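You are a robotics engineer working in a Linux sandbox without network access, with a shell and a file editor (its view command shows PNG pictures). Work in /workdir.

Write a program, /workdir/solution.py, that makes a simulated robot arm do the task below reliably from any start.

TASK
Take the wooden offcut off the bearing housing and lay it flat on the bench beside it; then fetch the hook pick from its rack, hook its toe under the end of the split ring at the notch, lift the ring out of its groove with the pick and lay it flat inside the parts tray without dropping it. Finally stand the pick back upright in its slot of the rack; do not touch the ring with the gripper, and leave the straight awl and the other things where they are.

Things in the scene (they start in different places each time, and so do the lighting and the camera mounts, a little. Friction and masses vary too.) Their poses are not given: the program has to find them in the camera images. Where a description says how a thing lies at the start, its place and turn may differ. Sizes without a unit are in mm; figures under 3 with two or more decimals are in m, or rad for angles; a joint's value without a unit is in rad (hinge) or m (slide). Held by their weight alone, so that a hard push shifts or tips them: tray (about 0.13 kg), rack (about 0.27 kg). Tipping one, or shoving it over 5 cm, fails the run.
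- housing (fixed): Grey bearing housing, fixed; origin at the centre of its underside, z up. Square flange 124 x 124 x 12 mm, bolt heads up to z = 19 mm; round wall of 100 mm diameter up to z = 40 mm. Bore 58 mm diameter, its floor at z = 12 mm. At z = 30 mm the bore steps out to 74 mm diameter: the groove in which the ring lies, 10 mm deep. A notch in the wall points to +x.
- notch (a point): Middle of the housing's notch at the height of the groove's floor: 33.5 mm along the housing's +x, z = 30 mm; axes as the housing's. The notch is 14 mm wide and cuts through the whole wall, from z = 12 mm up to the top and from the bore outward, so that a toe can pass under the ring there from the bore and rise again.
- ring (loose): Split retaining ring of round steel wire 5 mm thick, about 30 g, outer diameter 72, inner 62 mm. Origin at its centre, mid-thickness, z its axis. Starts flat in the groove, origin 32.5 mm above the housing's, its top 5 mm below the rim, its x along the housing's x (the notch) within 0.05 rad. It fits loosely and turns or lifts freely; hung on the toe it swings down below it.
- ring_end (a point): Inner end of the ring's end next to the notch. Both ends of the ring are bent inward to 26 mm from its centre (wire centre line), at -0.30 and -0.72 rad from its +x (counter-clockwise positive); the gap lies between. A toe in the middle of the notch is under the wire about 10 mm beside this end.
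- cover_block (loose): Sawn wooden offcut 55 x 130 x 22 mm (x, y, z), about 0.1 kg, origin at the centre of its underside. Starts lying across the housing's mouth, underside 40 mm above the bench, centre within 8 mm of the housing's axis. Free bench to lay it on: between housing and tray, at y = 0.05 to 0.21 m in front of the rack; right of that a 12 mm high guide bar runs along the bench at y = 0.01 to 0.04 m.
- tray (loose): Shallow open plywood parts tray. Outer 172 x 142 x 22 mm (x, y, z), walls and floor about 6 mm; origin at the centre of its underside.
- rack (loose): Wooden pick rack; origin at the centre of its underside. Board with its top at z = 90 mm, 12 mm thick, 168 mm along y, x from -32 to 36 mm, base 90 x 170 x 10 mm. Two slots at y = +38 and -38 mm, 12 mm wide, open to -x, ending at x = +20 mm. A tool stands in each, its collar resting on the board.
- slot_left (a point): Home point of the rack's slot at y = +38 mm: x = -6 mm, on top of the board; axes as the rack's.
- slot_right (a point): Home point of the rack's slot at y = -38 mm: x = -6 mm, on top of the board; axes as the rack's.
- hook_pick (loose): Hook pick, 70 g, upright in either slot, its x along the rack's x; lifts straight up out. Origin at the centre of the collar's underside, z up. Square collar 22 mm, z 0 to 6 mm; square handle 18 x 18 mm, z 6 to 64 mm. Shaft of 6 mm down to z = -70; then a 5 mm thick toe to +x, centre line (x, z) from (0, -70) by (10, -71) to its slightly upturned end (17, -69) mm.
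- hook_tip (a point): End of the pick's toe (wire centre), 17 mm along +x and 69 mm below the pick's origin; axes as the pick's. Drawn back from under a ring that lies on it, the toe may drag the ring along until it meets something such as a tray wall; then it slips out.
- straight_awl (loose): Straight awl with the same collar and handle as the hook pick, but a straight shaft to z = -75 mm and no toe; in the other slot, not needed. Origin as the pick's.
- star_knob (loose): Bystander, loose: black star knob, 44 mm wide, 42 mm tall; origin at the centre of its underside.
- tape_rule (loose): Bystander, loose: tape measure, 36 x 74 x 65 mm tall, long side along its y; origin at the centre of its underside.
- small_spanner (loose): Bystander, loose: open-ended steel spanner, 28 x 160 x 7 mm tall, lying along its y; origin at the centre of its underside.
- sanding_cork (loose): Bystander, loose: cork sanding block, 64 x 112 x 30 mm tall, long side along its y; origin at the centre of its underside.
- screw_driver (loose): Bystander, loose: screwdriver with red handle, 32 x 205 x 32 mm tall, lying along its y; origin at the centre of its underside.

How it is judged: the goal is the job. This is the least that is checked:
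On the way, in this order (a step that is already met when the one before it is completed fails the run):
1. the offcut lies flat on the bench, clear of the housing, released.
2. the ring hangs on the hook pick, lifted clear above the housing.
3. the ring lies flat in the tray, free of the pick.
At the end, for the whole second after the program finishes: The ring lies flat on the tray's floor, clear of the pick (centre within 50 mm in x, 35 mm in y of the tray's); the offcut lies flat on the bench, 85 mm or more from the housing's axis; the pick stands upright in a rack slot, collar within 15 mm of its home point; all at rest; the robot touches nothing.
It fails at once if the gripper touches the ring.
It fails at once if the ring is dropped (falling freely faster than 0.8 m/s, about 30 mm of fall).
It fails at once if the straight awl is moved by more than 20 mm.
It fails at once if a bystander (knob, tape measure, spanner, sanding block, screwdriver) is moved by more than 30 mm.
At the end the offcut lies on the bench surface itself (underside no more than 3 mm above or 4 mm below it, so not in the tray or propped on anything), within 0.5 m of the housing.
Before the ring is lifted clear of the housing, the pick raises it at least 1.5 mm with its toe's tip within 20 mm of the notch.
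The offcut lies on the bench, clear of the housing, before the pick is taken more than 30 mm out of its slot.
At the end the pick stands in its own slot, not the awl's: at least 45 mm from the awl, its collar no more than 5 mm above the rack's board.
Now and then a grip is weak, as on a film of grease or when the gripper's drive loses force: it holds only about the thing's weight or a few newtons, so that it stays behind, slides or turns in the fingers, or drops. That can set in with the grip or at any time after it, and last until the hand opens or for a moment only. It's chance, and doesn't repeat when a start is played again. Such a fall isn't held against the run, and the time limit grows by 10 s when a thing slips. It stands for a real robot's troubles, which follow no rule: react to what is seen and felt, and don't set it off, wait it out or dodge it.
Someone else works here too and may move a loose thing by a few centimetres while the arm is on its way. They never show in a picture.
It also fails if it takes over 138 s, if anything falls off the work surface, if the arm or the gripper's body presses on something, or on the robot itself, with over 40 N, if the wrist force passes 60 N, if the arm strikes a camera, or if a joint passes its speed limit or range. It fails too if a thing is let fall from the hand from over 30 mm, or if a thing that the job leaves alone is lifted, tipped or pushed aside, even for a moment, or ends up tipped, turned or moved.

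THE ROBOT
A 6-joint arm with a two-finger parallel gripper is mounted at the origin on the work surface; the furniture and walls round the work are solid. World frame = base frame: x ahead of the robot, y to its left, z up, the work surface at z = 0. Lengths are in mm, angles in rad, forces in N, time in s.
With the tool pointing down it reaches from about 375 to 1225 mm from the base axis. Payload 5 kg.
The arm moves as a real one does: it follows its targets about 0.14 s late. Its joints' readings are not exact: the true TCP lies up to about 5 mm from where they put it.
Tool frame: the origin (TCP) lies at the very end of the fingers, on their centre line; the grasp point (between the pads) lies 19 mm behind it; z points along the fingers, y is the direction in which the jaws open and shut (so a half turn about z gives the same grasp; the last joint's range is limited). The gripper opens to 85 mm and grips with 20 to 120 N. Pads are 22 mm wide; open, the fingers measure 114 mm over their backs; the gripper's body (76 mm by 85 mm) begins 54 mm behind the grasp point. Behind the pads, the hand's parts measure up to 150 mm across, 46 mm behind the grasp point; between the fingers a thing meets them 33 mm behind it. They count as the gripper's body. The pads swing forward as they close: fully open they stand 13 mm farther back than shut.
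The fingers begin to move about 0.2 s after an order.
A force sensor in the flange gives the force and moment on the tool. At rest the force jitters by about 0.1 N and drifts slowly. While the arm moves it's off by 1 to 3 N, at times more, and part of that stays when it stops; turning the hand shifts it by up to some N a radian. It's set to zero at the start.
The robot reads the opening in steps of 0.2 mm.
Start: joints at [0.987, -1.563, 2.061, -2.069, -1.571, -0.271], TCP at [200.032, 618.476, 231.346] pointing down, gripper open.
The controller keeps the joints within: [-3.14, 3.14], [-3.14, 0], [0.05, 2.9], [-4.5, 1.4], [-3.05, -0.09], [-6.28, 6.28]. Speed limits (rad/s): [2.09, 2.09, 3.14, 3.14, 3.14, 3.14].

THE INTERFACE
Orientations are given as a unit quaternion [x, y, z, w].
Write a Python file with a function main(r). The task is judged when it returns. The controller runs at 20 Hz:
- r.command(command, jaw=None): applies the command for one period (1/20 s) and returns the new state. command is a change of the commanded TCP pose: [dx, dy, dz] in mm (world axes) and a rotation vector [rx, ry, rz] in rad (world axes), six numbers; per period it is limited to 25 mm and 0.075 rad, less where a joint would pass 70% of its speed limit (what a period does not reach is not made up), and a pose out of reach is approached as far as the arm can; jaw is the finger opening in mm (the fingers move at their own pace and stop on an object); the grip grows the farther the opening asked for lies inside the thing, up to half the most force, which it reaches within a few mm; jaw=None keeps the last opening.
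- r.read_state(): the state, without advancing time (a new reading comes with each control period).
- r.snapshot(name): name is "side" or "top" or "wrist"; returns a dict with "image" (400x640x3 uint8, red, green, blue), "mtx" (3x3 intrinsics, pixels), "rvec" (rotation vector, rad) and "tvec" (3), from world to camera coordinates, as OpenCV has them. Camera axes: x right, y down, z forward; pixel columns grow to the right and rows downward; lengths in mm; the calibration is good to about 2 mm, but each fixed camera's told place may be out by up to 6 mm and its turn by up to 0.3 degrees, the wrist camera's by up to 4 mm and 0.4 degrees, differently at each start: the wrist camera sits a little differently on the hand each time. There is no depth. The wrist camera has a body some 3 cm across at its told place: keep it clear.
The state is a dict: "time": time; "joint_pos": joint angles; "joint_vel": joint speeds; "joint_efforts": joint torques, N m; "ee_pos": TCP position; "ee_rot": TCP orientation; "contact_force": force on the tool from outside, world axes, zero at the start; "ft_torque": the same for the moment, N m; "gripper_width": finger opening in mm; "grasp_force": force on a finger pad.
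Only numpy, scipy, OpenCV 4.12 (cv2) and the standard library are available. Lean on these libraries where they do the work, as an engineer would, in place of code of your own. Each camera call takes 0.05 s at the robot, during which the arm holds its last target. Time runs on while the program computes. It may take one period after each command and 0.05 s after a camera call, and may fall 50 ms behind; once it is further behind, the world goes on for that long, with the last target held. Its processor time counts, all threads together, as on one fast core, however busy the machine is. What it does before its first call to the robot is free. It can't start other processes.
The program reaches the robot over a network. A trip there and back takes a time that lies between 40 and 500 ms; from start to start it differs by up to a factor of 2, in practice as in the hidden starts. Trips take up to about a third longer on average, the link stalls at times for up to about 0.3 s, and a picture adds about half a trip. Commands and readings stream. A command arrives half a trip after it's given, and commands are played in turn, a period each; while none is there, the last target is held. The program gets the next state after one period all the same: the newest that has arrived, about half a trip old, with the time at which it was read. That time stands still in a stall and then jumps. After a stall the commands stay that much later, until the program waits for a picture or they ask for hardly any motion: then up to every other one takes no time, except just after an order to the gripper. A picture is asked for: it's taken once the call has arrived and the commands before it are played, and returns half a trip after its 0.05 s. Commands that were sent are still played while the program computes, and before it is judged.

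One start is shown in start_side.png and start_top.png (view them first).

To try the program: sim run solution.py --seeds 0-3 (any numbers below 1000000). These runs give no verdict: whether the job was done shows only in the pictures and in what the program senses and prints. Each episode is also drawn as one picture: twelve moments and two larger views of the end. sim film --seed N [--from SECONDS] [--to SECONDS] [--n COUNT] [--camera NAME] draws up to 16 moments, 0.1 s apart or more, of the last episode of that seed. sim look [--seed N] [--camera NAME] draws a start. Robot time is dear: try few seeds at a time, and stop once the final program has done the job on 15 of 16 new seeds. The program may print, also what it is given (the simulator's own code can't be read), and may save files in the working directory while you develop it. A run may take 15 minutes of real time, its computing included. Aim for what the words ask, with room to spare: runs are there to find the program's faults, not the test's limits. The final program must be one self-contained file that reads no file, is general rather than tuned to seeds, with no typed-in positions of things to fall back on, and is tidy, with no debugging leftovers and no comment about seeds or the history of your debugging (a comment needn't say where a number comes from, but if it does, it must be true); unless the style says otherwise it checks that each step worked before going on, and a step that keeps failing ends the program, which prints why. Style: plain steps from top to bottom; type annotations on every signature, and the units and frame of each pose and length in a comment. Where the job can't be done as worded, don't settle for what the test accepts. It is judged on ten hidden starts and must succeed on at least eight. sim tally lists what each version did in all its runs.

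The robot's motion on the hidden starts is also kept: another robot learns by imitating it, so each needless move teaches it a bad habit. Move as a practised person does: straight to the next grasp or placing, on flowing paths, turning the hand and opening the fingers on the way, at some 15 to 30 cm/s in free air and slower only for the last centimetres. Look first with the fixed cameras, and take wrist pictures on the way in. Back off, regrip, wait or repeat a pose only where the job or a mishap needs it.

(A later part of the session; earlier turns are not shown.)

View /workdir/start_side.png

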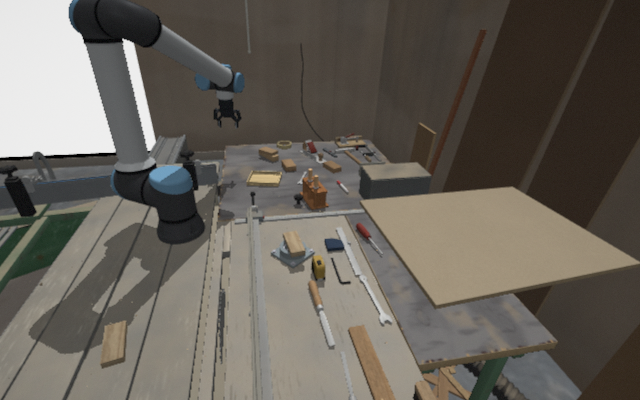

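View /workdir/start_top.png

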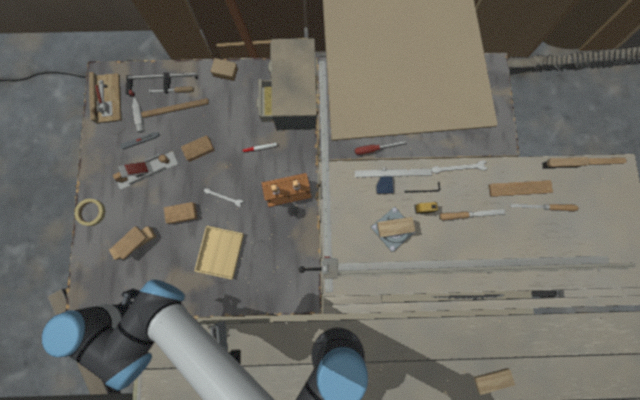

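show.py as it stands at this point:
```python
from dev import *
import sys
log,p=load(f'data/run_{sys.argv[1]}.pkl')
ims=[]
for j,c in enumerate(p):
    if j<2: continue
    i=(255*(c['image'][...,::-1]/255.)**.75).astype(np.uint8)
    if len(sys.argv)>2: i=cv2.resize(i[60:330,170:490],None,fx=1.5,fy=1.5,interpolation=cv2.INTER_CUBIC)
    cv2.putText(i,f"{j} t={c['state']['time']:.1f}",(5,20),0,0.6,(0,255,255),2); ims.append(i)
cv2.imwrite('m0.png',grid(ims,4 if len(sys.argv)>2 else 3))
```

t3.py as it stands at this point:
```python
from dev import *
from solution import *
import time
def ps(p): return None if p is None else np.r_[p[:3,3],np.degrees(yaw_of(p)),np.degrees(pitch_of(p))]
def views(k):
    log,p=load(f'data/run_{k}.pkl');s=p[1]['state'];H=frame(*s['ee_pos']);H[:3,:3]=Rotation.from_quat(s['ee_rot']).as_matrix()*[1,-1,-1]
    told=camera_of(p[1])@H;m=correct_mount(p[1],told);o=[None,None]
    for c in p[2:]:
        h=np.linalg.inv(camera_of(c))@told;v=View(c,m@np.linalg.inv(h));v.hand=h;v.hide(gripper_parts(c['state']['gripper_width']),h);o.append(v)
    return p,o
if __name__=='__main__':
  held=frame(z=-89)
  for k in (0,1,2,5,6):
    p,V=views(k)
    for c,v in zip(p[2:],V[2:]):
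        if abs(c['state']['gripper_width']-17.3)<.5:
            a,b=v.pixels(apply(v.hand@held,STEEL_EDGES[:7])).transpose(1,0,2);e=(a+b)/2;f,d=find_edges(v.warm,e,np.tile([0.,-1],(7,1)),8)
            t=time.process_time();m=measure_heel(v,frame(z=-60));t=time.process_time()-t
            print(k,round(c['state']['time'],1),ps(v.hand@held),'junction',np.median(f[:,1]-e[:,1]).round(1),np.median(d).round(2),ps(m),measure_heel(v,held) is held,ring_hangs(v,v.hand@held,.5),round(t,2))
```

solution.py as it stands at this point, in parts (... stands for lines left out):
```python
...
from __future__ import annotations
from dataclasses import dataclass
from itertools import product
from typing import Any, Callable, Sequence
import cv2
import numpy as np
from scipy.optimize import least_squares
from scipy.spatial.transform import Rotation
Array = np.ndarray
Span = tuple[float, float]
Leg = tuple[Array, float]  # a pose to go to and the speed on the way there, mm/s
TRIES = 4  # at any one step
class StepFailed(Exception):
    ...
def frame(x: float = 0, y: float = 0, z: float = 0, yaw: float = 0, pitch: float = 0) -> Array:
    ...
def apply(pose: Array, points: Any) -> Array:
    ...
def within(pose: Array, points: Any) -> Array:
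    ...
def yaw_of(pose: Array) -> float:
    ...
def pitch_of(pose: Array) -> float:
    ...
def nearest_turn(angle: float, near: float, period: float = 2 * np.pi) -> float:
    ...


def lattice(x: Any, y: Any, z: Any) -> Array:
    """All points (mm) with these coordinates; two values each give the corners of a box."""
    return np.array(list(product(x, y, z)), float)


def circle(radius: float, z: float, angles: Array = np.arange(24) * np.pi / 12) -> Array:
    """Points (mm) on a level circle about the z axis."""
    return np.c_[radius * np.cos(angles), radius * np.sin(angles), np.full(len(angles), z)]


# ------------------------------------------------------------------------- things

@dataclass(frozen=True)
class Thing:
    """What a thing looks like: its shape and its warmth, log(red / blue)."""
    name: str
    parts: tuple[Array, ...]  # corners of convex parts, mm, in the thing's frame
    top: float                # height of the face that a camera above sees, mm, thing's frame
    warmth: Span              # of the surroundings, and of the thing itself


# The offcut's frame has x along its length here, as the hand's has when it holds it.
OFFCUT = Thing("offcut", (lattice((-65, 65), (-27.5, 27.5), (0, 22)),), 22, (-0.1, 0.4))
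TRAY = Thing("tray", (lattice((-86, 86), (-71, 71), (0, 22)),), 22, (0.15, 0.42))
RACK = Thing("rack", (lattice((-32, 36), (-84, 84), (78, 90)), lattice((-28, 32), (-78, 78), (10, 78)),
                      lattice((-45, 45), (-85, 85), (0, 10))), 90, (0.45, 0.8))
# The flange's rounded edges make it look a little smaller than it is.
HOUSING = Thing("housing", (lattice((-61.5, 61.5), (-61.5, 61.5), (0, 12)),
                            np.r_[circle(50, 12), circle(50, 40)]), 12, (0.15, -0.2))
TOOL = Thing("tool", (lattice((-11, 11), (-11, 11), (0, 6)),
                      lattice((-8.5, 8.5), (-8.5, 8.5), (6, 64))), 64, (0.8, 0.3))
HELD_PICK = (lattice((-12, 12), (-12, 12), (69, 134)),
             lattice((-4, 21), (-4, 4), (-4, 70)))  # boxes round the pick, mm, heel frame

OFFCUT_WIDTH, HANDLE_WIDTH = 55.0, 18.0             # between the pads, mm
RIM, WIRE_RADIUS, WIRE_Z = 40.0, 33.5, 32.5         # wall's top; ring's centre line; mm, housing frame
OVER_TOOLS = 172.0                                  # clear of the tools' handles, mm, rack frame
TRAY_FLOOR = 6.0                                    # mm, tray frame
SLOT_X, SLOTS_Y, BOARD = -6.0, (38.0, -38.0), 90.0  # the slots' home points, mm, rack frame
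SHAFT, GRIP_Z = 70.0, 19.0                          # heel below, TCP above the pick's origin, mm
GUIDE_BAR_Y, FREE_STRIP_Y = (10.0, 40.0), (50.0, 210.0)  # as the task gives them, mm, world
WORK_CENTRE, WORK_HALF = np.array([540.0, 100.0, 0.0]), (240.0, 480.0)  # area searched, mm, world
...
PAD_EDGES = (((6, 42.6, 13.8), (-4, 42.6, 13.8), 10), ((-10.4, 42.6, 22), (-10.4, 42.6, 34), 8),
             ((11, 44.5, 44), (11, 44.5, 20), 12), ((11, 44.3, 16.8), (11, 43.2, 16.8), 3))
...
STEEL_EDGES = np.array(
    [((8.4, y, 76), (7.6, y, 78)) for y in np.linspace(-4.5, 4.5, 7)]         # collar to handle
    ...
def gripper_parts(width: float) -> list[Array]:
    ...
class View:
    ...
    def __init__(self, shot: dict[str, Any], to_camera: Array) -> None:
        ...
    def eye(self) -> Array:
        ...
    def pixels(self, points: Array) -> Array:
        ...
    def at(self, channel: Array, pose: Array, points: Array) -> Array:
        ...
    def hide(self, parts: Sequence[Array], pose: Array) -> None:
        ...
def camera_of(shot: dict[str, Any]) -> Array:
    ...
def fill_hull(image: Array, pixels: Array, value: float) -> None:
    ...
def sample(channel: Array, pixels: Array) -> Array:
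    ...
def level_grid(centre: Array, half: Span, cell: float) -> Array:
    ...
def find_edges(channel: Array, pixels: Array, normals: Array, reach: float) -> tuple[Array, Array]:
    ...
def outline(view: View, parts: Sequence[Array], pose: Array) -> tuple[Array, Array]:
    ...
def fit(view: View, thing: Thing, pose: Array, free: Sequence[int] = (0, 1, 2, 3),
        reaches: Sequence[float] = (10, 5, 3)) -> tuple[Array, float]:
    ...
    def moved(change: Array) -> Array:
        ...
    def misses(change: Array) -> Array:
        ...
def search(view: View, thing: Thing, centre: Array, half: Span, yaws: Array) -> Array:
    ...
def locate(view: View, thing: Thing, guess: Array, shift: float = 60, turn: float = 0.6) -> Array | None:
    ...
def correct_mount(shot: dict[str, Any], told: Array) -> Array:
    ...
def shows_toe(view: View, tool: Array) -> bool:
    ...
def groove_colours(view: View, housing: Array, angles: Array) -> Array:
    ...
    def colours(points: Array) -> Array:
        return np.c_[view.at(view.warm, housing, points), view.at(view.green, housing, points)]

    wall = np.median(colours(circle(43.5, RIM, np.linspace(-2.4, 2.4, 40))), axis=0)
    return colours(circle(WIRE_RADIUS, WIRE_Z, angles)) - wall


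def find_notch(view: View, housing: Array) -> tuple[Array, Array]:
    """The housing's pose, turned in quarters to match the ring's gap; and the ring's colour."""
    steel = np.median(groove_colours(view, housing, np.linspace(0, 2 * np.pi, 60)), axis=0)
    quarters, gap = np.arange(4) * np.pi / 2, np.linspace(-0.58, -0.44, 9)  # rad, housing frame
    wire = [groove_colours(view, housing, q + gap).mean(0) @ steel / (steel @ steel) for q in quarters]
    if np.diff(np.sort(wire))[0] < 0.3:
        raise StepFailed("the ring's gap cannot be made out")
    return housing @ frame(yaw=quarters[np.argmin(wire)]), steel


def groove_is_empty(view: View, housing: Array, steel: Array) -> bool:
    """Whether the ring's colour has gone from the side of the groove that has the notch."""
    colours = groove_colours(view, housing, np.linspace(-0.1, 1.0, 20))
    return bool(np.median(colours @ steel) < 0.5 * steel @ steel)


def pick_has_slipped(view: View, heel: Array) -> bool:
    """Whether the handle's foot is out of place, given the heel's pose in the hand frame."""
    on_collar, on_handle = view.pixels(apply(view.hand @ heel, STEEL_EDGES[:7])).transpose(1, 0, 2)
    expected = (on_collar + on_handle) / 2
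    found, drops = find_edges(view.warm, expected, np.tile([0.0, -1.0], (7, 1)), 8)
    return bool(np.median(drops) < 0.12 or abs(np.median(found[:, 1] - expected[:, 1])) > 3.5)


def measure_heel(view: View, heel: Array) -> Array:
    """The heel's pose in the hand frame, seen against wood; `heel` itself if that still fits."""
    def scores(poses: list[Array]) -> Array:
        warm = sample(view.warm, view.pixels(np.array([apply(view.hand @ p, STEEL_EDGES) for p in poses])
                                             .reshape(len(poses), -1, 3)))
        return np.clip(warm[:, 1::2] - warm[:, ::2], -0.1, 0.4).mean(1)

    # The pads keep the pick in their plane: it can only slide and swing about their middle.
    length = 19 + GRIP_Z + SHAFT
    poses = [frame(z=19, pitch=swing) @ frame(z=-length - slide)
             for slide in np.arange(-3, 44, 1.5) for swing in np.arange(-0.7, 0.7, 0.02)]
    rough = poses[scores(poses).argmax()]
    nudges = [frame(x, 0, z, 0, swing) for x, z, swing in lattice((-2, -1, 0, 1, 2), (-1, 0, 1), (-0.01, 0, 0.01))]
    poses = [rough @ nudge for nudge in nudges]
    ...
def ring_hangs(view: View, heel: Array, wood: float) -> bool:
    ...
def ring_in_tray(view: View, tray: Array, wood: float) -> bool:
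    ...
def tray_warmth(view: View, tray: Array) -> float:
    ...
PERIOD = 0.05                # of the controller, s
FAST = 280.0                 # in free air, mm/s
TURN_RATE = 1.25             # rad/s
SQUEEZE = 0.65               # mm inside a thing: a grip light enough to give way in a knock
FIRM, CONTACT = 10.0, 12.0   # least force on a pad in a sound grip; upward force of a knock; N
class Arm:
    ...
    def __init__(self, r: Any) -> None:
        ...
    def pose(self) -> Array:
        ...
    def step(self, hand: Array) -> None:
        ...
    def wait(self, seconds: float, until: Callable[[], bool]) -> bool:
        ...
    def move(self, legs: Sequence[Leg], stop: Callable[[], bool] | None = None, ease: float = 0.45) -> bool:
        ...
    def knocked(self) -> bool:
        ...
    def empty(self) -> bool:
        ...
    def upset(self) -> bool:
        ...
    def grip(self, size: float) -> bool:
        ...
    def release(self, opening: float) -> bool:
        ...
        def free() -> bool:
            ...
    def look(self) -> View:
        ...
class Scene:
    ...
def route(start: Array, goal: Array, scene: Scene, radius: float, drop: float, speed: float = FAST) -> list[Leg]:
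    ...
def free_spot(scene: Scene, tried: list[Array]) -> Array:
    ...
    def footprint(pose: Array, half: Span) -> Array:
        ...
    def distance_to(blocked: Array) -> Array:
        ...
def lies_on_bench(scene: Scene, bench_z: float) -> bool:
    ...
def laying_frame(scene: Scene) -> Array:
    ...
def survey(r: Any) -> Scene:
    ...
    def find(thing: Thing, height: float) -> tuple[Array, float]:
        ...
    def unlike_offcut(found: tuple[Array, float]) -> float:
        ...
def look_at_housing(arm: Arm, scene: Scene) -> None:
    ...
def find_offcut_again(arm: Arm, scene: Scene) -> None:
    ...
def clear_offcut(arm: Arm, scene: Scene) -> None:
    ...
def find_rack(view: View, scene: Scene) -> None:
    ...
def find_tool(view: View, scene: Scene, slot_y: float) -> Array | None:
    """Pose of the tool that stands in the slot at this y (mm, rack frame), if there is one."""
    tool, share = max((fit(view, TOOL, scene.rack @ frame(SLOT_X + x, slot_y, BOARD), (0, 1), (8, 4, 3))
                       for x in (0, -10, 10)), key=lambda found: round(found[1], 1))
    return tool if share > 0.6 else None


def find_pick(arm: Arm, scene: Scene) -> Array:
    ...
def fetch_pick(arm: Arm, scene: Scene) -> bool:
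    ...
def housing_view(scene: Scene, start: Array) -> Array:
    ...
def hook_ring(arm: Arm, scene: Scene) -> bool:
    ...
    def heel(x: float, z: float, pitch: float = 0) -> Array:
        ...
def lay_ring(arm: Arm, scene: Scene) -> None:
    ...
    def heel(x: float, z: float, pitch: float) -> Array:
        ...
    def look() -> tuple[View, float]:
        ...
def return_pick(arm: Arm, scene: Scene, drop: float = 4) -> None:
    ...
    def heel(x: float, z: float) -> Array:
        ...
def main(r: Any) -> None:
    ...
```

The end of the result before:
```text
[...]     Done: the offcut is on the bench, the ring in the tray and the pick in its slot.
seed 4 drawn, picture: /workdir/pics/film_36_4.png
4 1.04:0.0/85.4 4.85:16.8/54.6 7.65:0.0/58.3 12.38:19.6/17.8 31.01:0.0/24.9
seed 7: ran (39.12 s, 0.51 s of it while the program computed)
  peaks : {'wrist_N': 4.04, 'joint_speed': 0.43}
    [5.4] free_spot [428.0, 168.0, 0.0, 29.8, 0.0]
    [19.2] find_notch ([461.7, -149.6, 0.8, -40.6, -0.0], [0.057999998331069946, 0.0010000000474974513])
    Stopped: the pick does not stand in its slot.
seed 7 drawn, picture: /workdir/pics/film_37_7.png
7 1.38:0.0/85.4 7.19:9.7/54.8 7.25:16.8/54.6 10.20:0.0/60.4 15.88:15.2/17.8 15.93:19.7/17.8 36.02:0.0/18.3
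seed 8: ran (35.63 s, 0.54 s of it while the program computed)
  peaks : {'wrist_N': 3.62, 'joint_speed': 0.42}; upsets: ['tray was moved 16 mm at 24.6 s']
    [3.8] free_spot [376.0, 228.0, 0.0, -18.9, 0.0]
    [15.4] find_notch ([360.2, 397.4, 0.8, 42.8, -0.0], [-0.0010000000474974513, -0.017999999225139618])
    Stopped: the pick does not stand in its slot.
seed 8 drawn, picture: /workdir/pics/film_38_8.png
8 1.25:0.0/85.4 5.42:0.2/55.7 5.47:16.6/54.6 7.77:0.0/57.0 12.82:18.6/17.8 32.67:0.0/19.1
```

```bash
cd /workdir; python3 show.py 7 z; cp m0.png m1.png; python3 show.py 8 z; python3 -c "
import cv2,numpy as np
cv2.imwrite('m0.png',np.vstack([cv2.imread('m1.png'),cv2.imread('m0.png')]))"
```

View /workdir/m0.png

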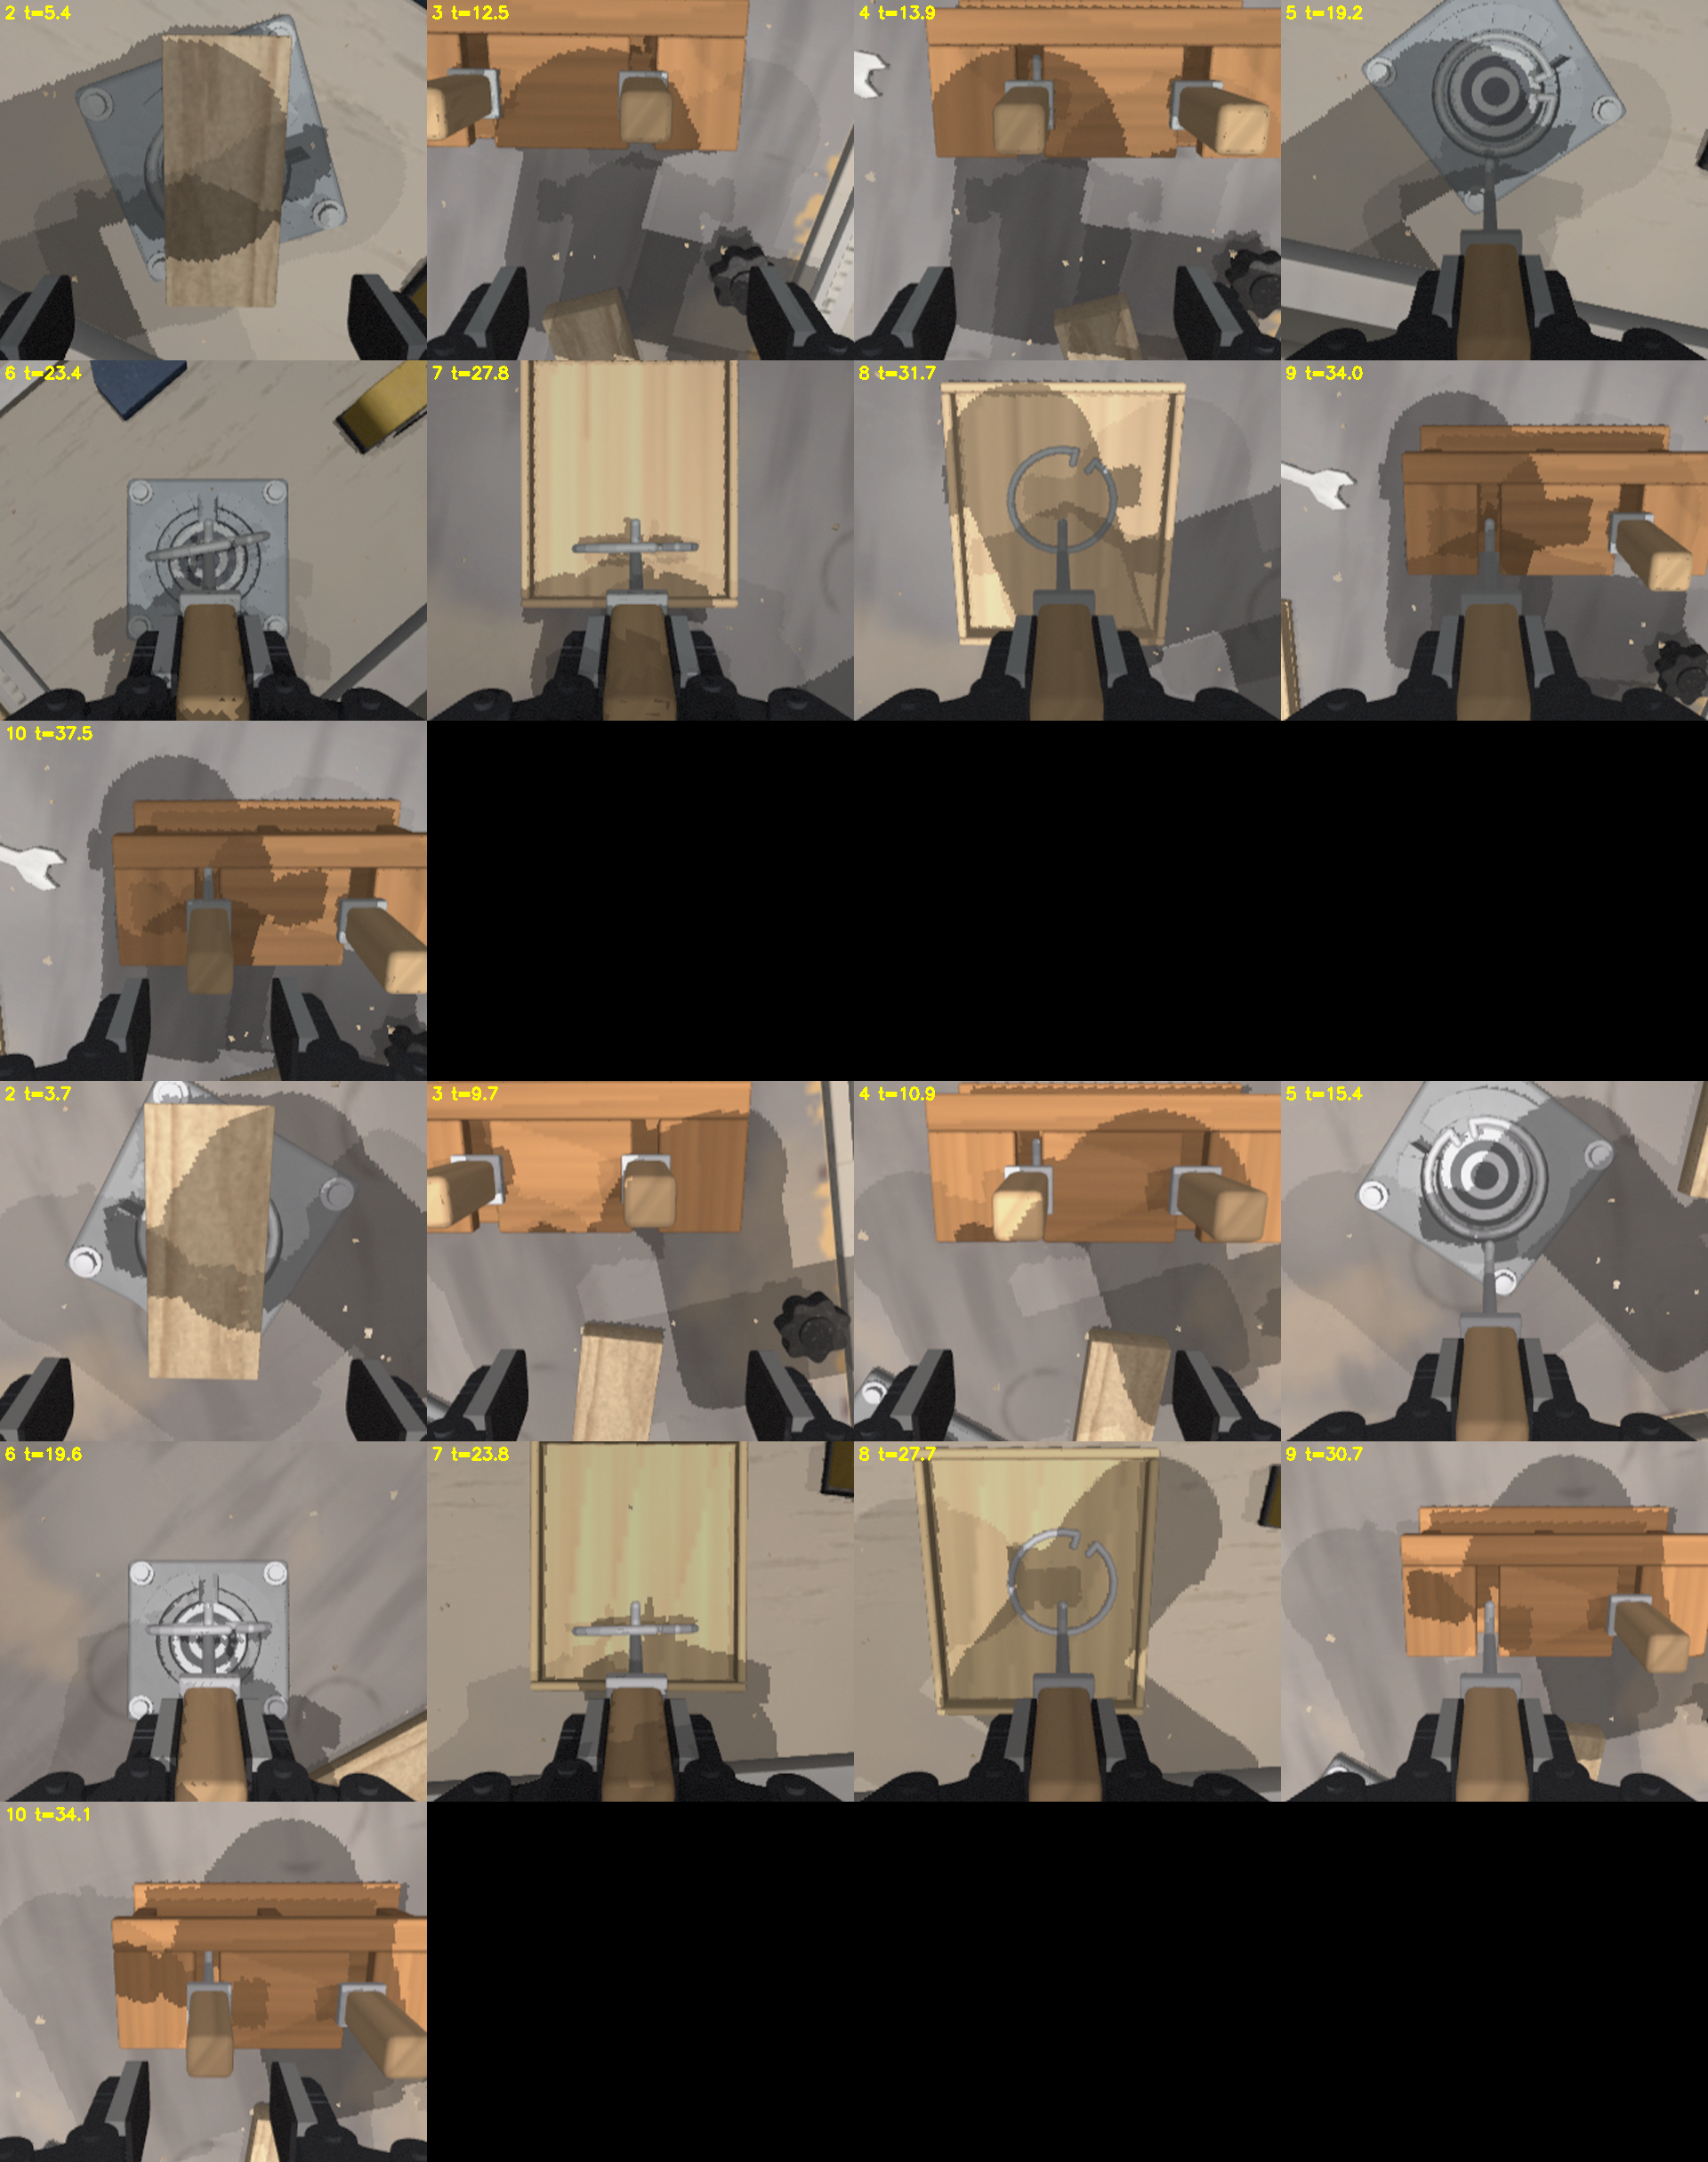

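```bash
cd /workdir; cat > t5.py <<'E'
from t3 import *
H={0:(5,443.4,-141.3,-2.8),1:(4,437,-150.8,67),2:(4,520,300,-61),3:(5,434.5,-138.5,12.3),4:(4,452.8,452.4,-62.2),5:(5,441.3,-285.8,-32.1),6:(5,385.9,266.4,-18.5),7:(5,461.7,-149.6,-40.6),8:(5,360.2,397.4,42.8)}
def cases():
  for k,(i,x,y,a) in H.items():
    p,V=views(k);i=next(j for j in range(2,len(p)) if abs(p[j]['state']['gripper_width']-17.5)<.5);v=V[i]
    v.hide(HELD_PICK,v.hand@frame(z=-89));h,sh=fit(v,HOUSING,frame(x,y,1,np.radians(a)));yield k,p,V,i,h,sh
if __name__=='__main__':
  ims=[]
  for k,p,V,i,h,sh in cases():
    v=V[i];print(k,ps(h),sh)
    a,r=np.meshgrid(np.linspace(-2.3,3.98,900),np.linspace(52,15,110));P=np.dstack([r*np.cos(a),r*np.sin(a),0*r+32.5])
    l=v.at(v.light,h,P);w=v.at(v.warm,h,P);g=v.at(v.green,h,P)
    ims+=[np.dstack([np.clip((l-np.median(l))*200+128,0,255)]*3),np.dstack([np.clip((c-np.median(c))*1200+128,0,255) for c in (w,g,w)])]
  cv2.imwrite('m0.png',grid(ims,2).astype(np.uint8))
E
python3 t5.py
```

View /workdir/m0.png

```text
0 [ 443.96 -141.22    1.09   -2.84   -0.  ] 1.0
1 [ 437.62 -150.76    0.81   67.02   -0.  ] 1.0
2 [520.83 300.29   0.93 -60.87  -0.  ] 1.0
3 [ 434.55 -138.5     1.06   12.3    -0.  ] 1.0
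4 [452.84 452.35   0.98 -62.19  -0.  ] 1.0
5 [ 441.63 -285.97    0.59  -32.07   -0.  ] 1.0
6 [386.34 266.31   0.94 -18.55  -0.  ] 1.0
7 [ 461.66 -149.62    0.78  -40.64   -0.  ] 1.0
8 [360.18 397.39   0.84  42.84  -0.  ] 1.0
```

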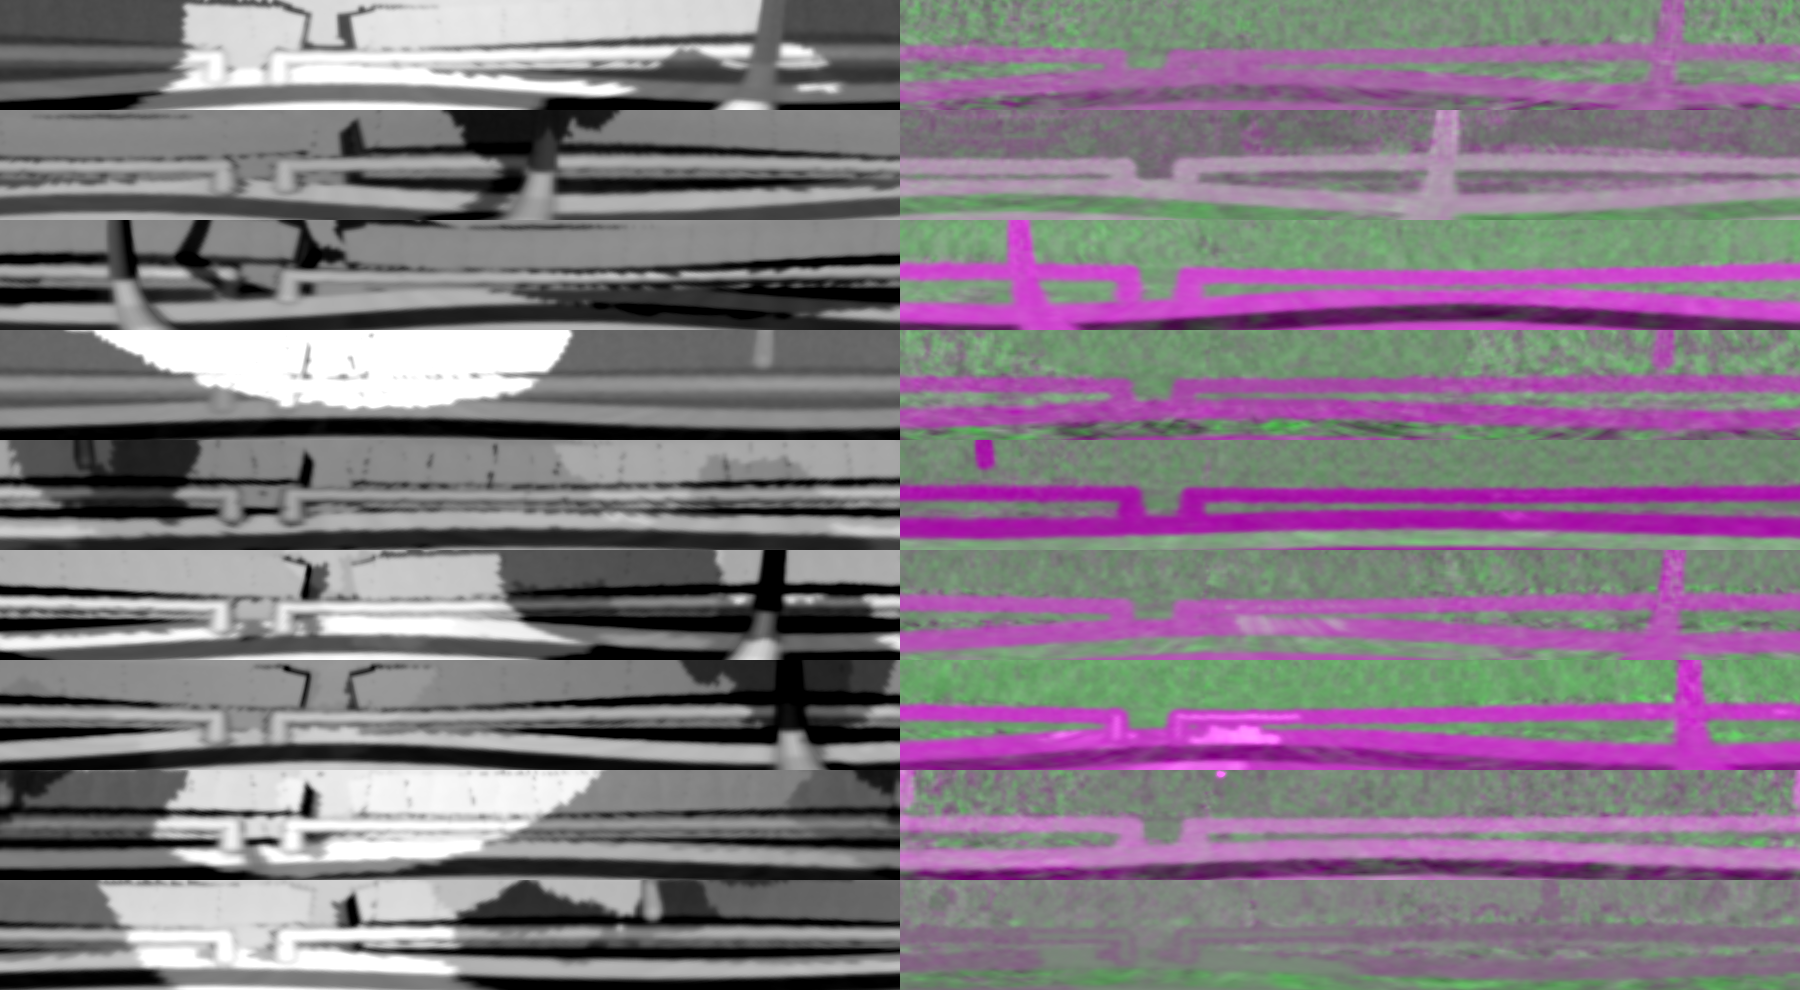

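```bash
cd /workdir; python3 - <<'E'
s=open('solution.py').read()
a=s.index("def find_notch");b=s.index("def pick_has_slipped")
s=s[:a]+'''def find_notch(view: View, housing: Array) -> tuple[Array, Array]:
    """The housing's pose, turned in quarters to match the ring's gap; and the ring's colour."""
    def ridge(points: Array, beside: Array) -> float:
        """0 to 1 as the points are lighter than those to either side, as on a round wire."""
        left, middle, right = (view.at(view.light, pose, points + k * beside) for k in (-1, 0, 1))
        return float(np.clip((middle - np.maximum(left, right)) / 0.08, 0, 1).mean())

    steel = np.median(groove_colours(view, housing, np.linspace(0, 2 * np.pi, 60)), axis=0)
    trust = 2 * min(np.linalg.norm(steel) / 0.04, 1)  # the housing may be as grey as the ring
    gap = np.linspace(-0.56, -0.46, 7)                # rad, housing frame
    poses, scores = [housing @ frame(yaw=k * np.pi / 2) for k in range(4)], []
    for pose in poses:
        wire = max(ridge(circle(r, WIRE_Z + 1, gap), circle(2.6, 0, gap)) for r in (32.7, 33.5, 34.3))
        bent_ends = [max(ridge(np.vstack([circle(r, WIRE_Z + 1, [angle]) for r in (27, 28, 29, 30)]),
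                               circle(3.2, 0, [angle + np.pi / 2]))
                         for angle in end + np.linspace(-0.06, 0.06, 5)) for end in (-0.30, -0.72)]
        colour = np.clip(groove_colours(view, pose, gap).mean(0) @ steel / (steel @ steel + 1e-9), 0, 1)
        scores.append(np.mean(bent_ends) - wire - trust * colour)
        print('  ',round(wire,2),np.round(bent_ends,2),round(colour,2),end='') #DBG
    print('\\n',np.round(scores,2)) #DBG
    if np.diff(np.sort(scores))[-1] < 0.25:
        raise StepFailed("the ring's gap cannot be made out")
    return poses[int(np.argmax(scores))], steel


def groove_is_empty(view: View, housing: Array, steel: Array) -> bool:
    """False if the ring's colour still shows clearly in the groove beside the notch."""
    colours = groove_colours(view, housing, np.linspace(-0.1, 1.0, 20))
    return bool(np.median(colours @ steel) < 0.5 * steel @ steel + 1e-4)


'''+s[b:]
s=s.replace("def circle(radius: float, z: float, angles: Array =","def circle(radius: float, z: float, angles: Any =")
s=s.replace("""                      lattice((-8.5, 8.5), (-8.5, 8.5), (6, 64))), 64, (0.8, 0.3))""","""                      np.r_[lattice((-7.5, 7.5), (-7.5, 7.5), (6,)),
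                            lattice((-8.5, 8.5), (-8.5, 8.5), (25, 63))]), 64, (0.8, 0.3))""")
s=s.replace('''    tool, share = max((fit(view, TOOL''','''    board = np.zeros_like(view.clear)  # a tool stands out only against the rack
    fill_hull(board, view.pixels(apply(scene.rack, lattice((-30, 34), (-82, 82), (BOARD,)))), 1)
    view.clear *= board
    tool, share = max((fit(view, TOOL''')
s=s.replace("    return tool if share > 0.6 else None","    print('tool',share,within(scene.rack,tool[:3,3])) #DBG\n    return tool if share > 0.6 else None")
open('solution.py','w').write(s)
E
cat > t6.py <<'E'
from t5 import *
for k,p,V,i,h,sh in cases():
    print(k);o,st=find_notch(V[i],h)
    j=next(j for j in range(i,len(p)) if pitch_of(V[j].hand)<-.3); print('  empty',groove_is_empty(V[j],h,st),groove_is_empty(V[i],h,st),np.median(groove_colours(V[j],h,np.linspace(-.1,1,20))@st)/(st@st))
    sc=Scene(None,survey(type('r',(),{'snapshot':lambda s,n:p[0]})()).rack,None,None,None)
    for j in (i-1,len(p)-1):
      find_rack(V[j],sc);y=np.sign(within(sc.rack,V[j].hand[:3,3])[1])*38
      find_tool(V[j],sc,y)
    find_tool(V[-2],sc,y)
E
python3 t6.py
```

```text
0
   0.03 [0.85 1.  ] 0.13   1.0 [0.37 0.51] 1.0   1.0 [0.5  0.03] 0.97   1.0 [0.01 0.1 ] 0.93
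 [ 0.64 -2.55 -2.68 -2.8 ]
  empty True False -0.00042069907
tool 0.9736842105263158 [-6.47 38.01 90.  ]
tool 0.9696969696969697 [-8.79 38.31 90.  ]
tool 0.4230769230769231 [-18.14  43.62  90.  ]
1
   0.19 [1. 1.] 0.0   1.0 [0. 0.] 0.97   1.0 [0.22 0.16] 1.0   1.0 [0.4  0.15] 1.0
 [ 0.81 -2.94 -2.81 -2.73]
  empty True False -0.11606023
tool 0.7540983606557377 [ -6.33 -38.21  90.  ]
tool 0.9411764705882353 [ -8.39 -38.07  90.  ]
tool 0.3235294117647059 [ -6.37 -33.73  90.  ]
2
   0.7 [1.   0.31] 0.04   1.0 [0.13 0.13] 0.96   1.0 [0.5  0.66] 0.99   1.0 [0.   0.25] 0.98
 [-0.12 -2.79 -2.4  -2.83]
  empty True False 0.020071195
tool 0.875 [ -6.39 -37.98  90.  ]
tool 0.9166666666666666 [ -6.66 -38.71  90.  ]
tool 0.32142857142857145 [-11.79 -31.25  90.  ]
3
   0.87 [1.   0.89] 0.0   1.0 [0.02 0.04] 0.95   1.0 [0.02 0.01] 0.86   1.0 [0.04 0.02] 0.9
 [ 0.07 -2.86 -2.71 -2.77]
  empty True False -0.046874292
tool 0.8809523809523809 [-6.18 38.11 90.  ]
tool 0.8947368421052632 [-6.66 37.97 90.  ]
tool 0.2727272727272727 [-10.36  43.77  90.  ]
4
   0.11 [1. 1.] 0.08   1.0 [0.73 0.68] 1.0   1.0 [0.3 0.7] 1.0   1.0 [0.08 0.61] 1.0
 [ 0.73 -2.29 -2.5  -2.65]
  empty True False 0.047582477
tool 0.975609756097561 [ -6.41 -38.18  90.  ]
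tool 0.9722222222222222 [ -6.56 -37.9   90.  ]
tool 0.16129032258064516 [-10.33 -41.11  90.  ]
5
   0.22 [1. 1.] 0.16   1.0 [0.   0.33] 0.97   1.0 [0. 0.] 1.0   1.0 [0.  0.3] 1.0
 [ 0.45 -2.77 -3.   -2.85]
  empty True False 0.088901535
tool 0.8541666666666666 [-6.41 38.38 90.  ]
tool 0.9459459459459459 [-6.49 37.42 90.  ]
tool 0.2727272727272727 [-9.43 45.32 90.  ]
6
   0.13 [0.92 1.  ] 0.0   1.0 [0.09 0.58] 1.0   1.0 [0.19 0.04] 1.0   1.0 [0.11 0.  ] 1.0
 [ 0.83 -2.66 -2.89 -2.94]
  empty True False -0.03133954
tool 0.9736842105263158 [ -6.42 -38.32  90.  ]
tool 0.9722222222222222 [ -6.8  -38.01  90.  ]
tool 0.3103448275862069 [-10.29 -30.48  90.  ]
7
   0.34 [1. 1.] 0.0   1.0 [0.1  0.12] 0.97   1.0 [0.05 0.22] 0.98   1.0 [0.   0.03] 1.0
 [ 0.66 -2.83 -2.82 -2.98]
  empty True False -0.038010694
tool 0.9761904761904762 [-6.13 38.41 90.  ]
tool 0.8947368421052632 [-6.41 37.61 90.  ]
tool 0.36363636363636365 [-9.9  38.67 90.  ]
8
   0.32 [0.96 0.97] 0.08   1.0 [0.15 0.03] 1.0   1.0 [0.03 0.03] 1.0   1.0 [0.19 0.  ] 1.0
 [ 0.57 -1.83 -1.89 -1.83]
  empty True True 0.2717924
tool 0.9761904761904762 [-6.66 38.41 90.  ]
tool 0.9166666666666666 [-6.17 37.37 90.  ]
tool 0.3 [-10.26  45.55  90.  ]
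```

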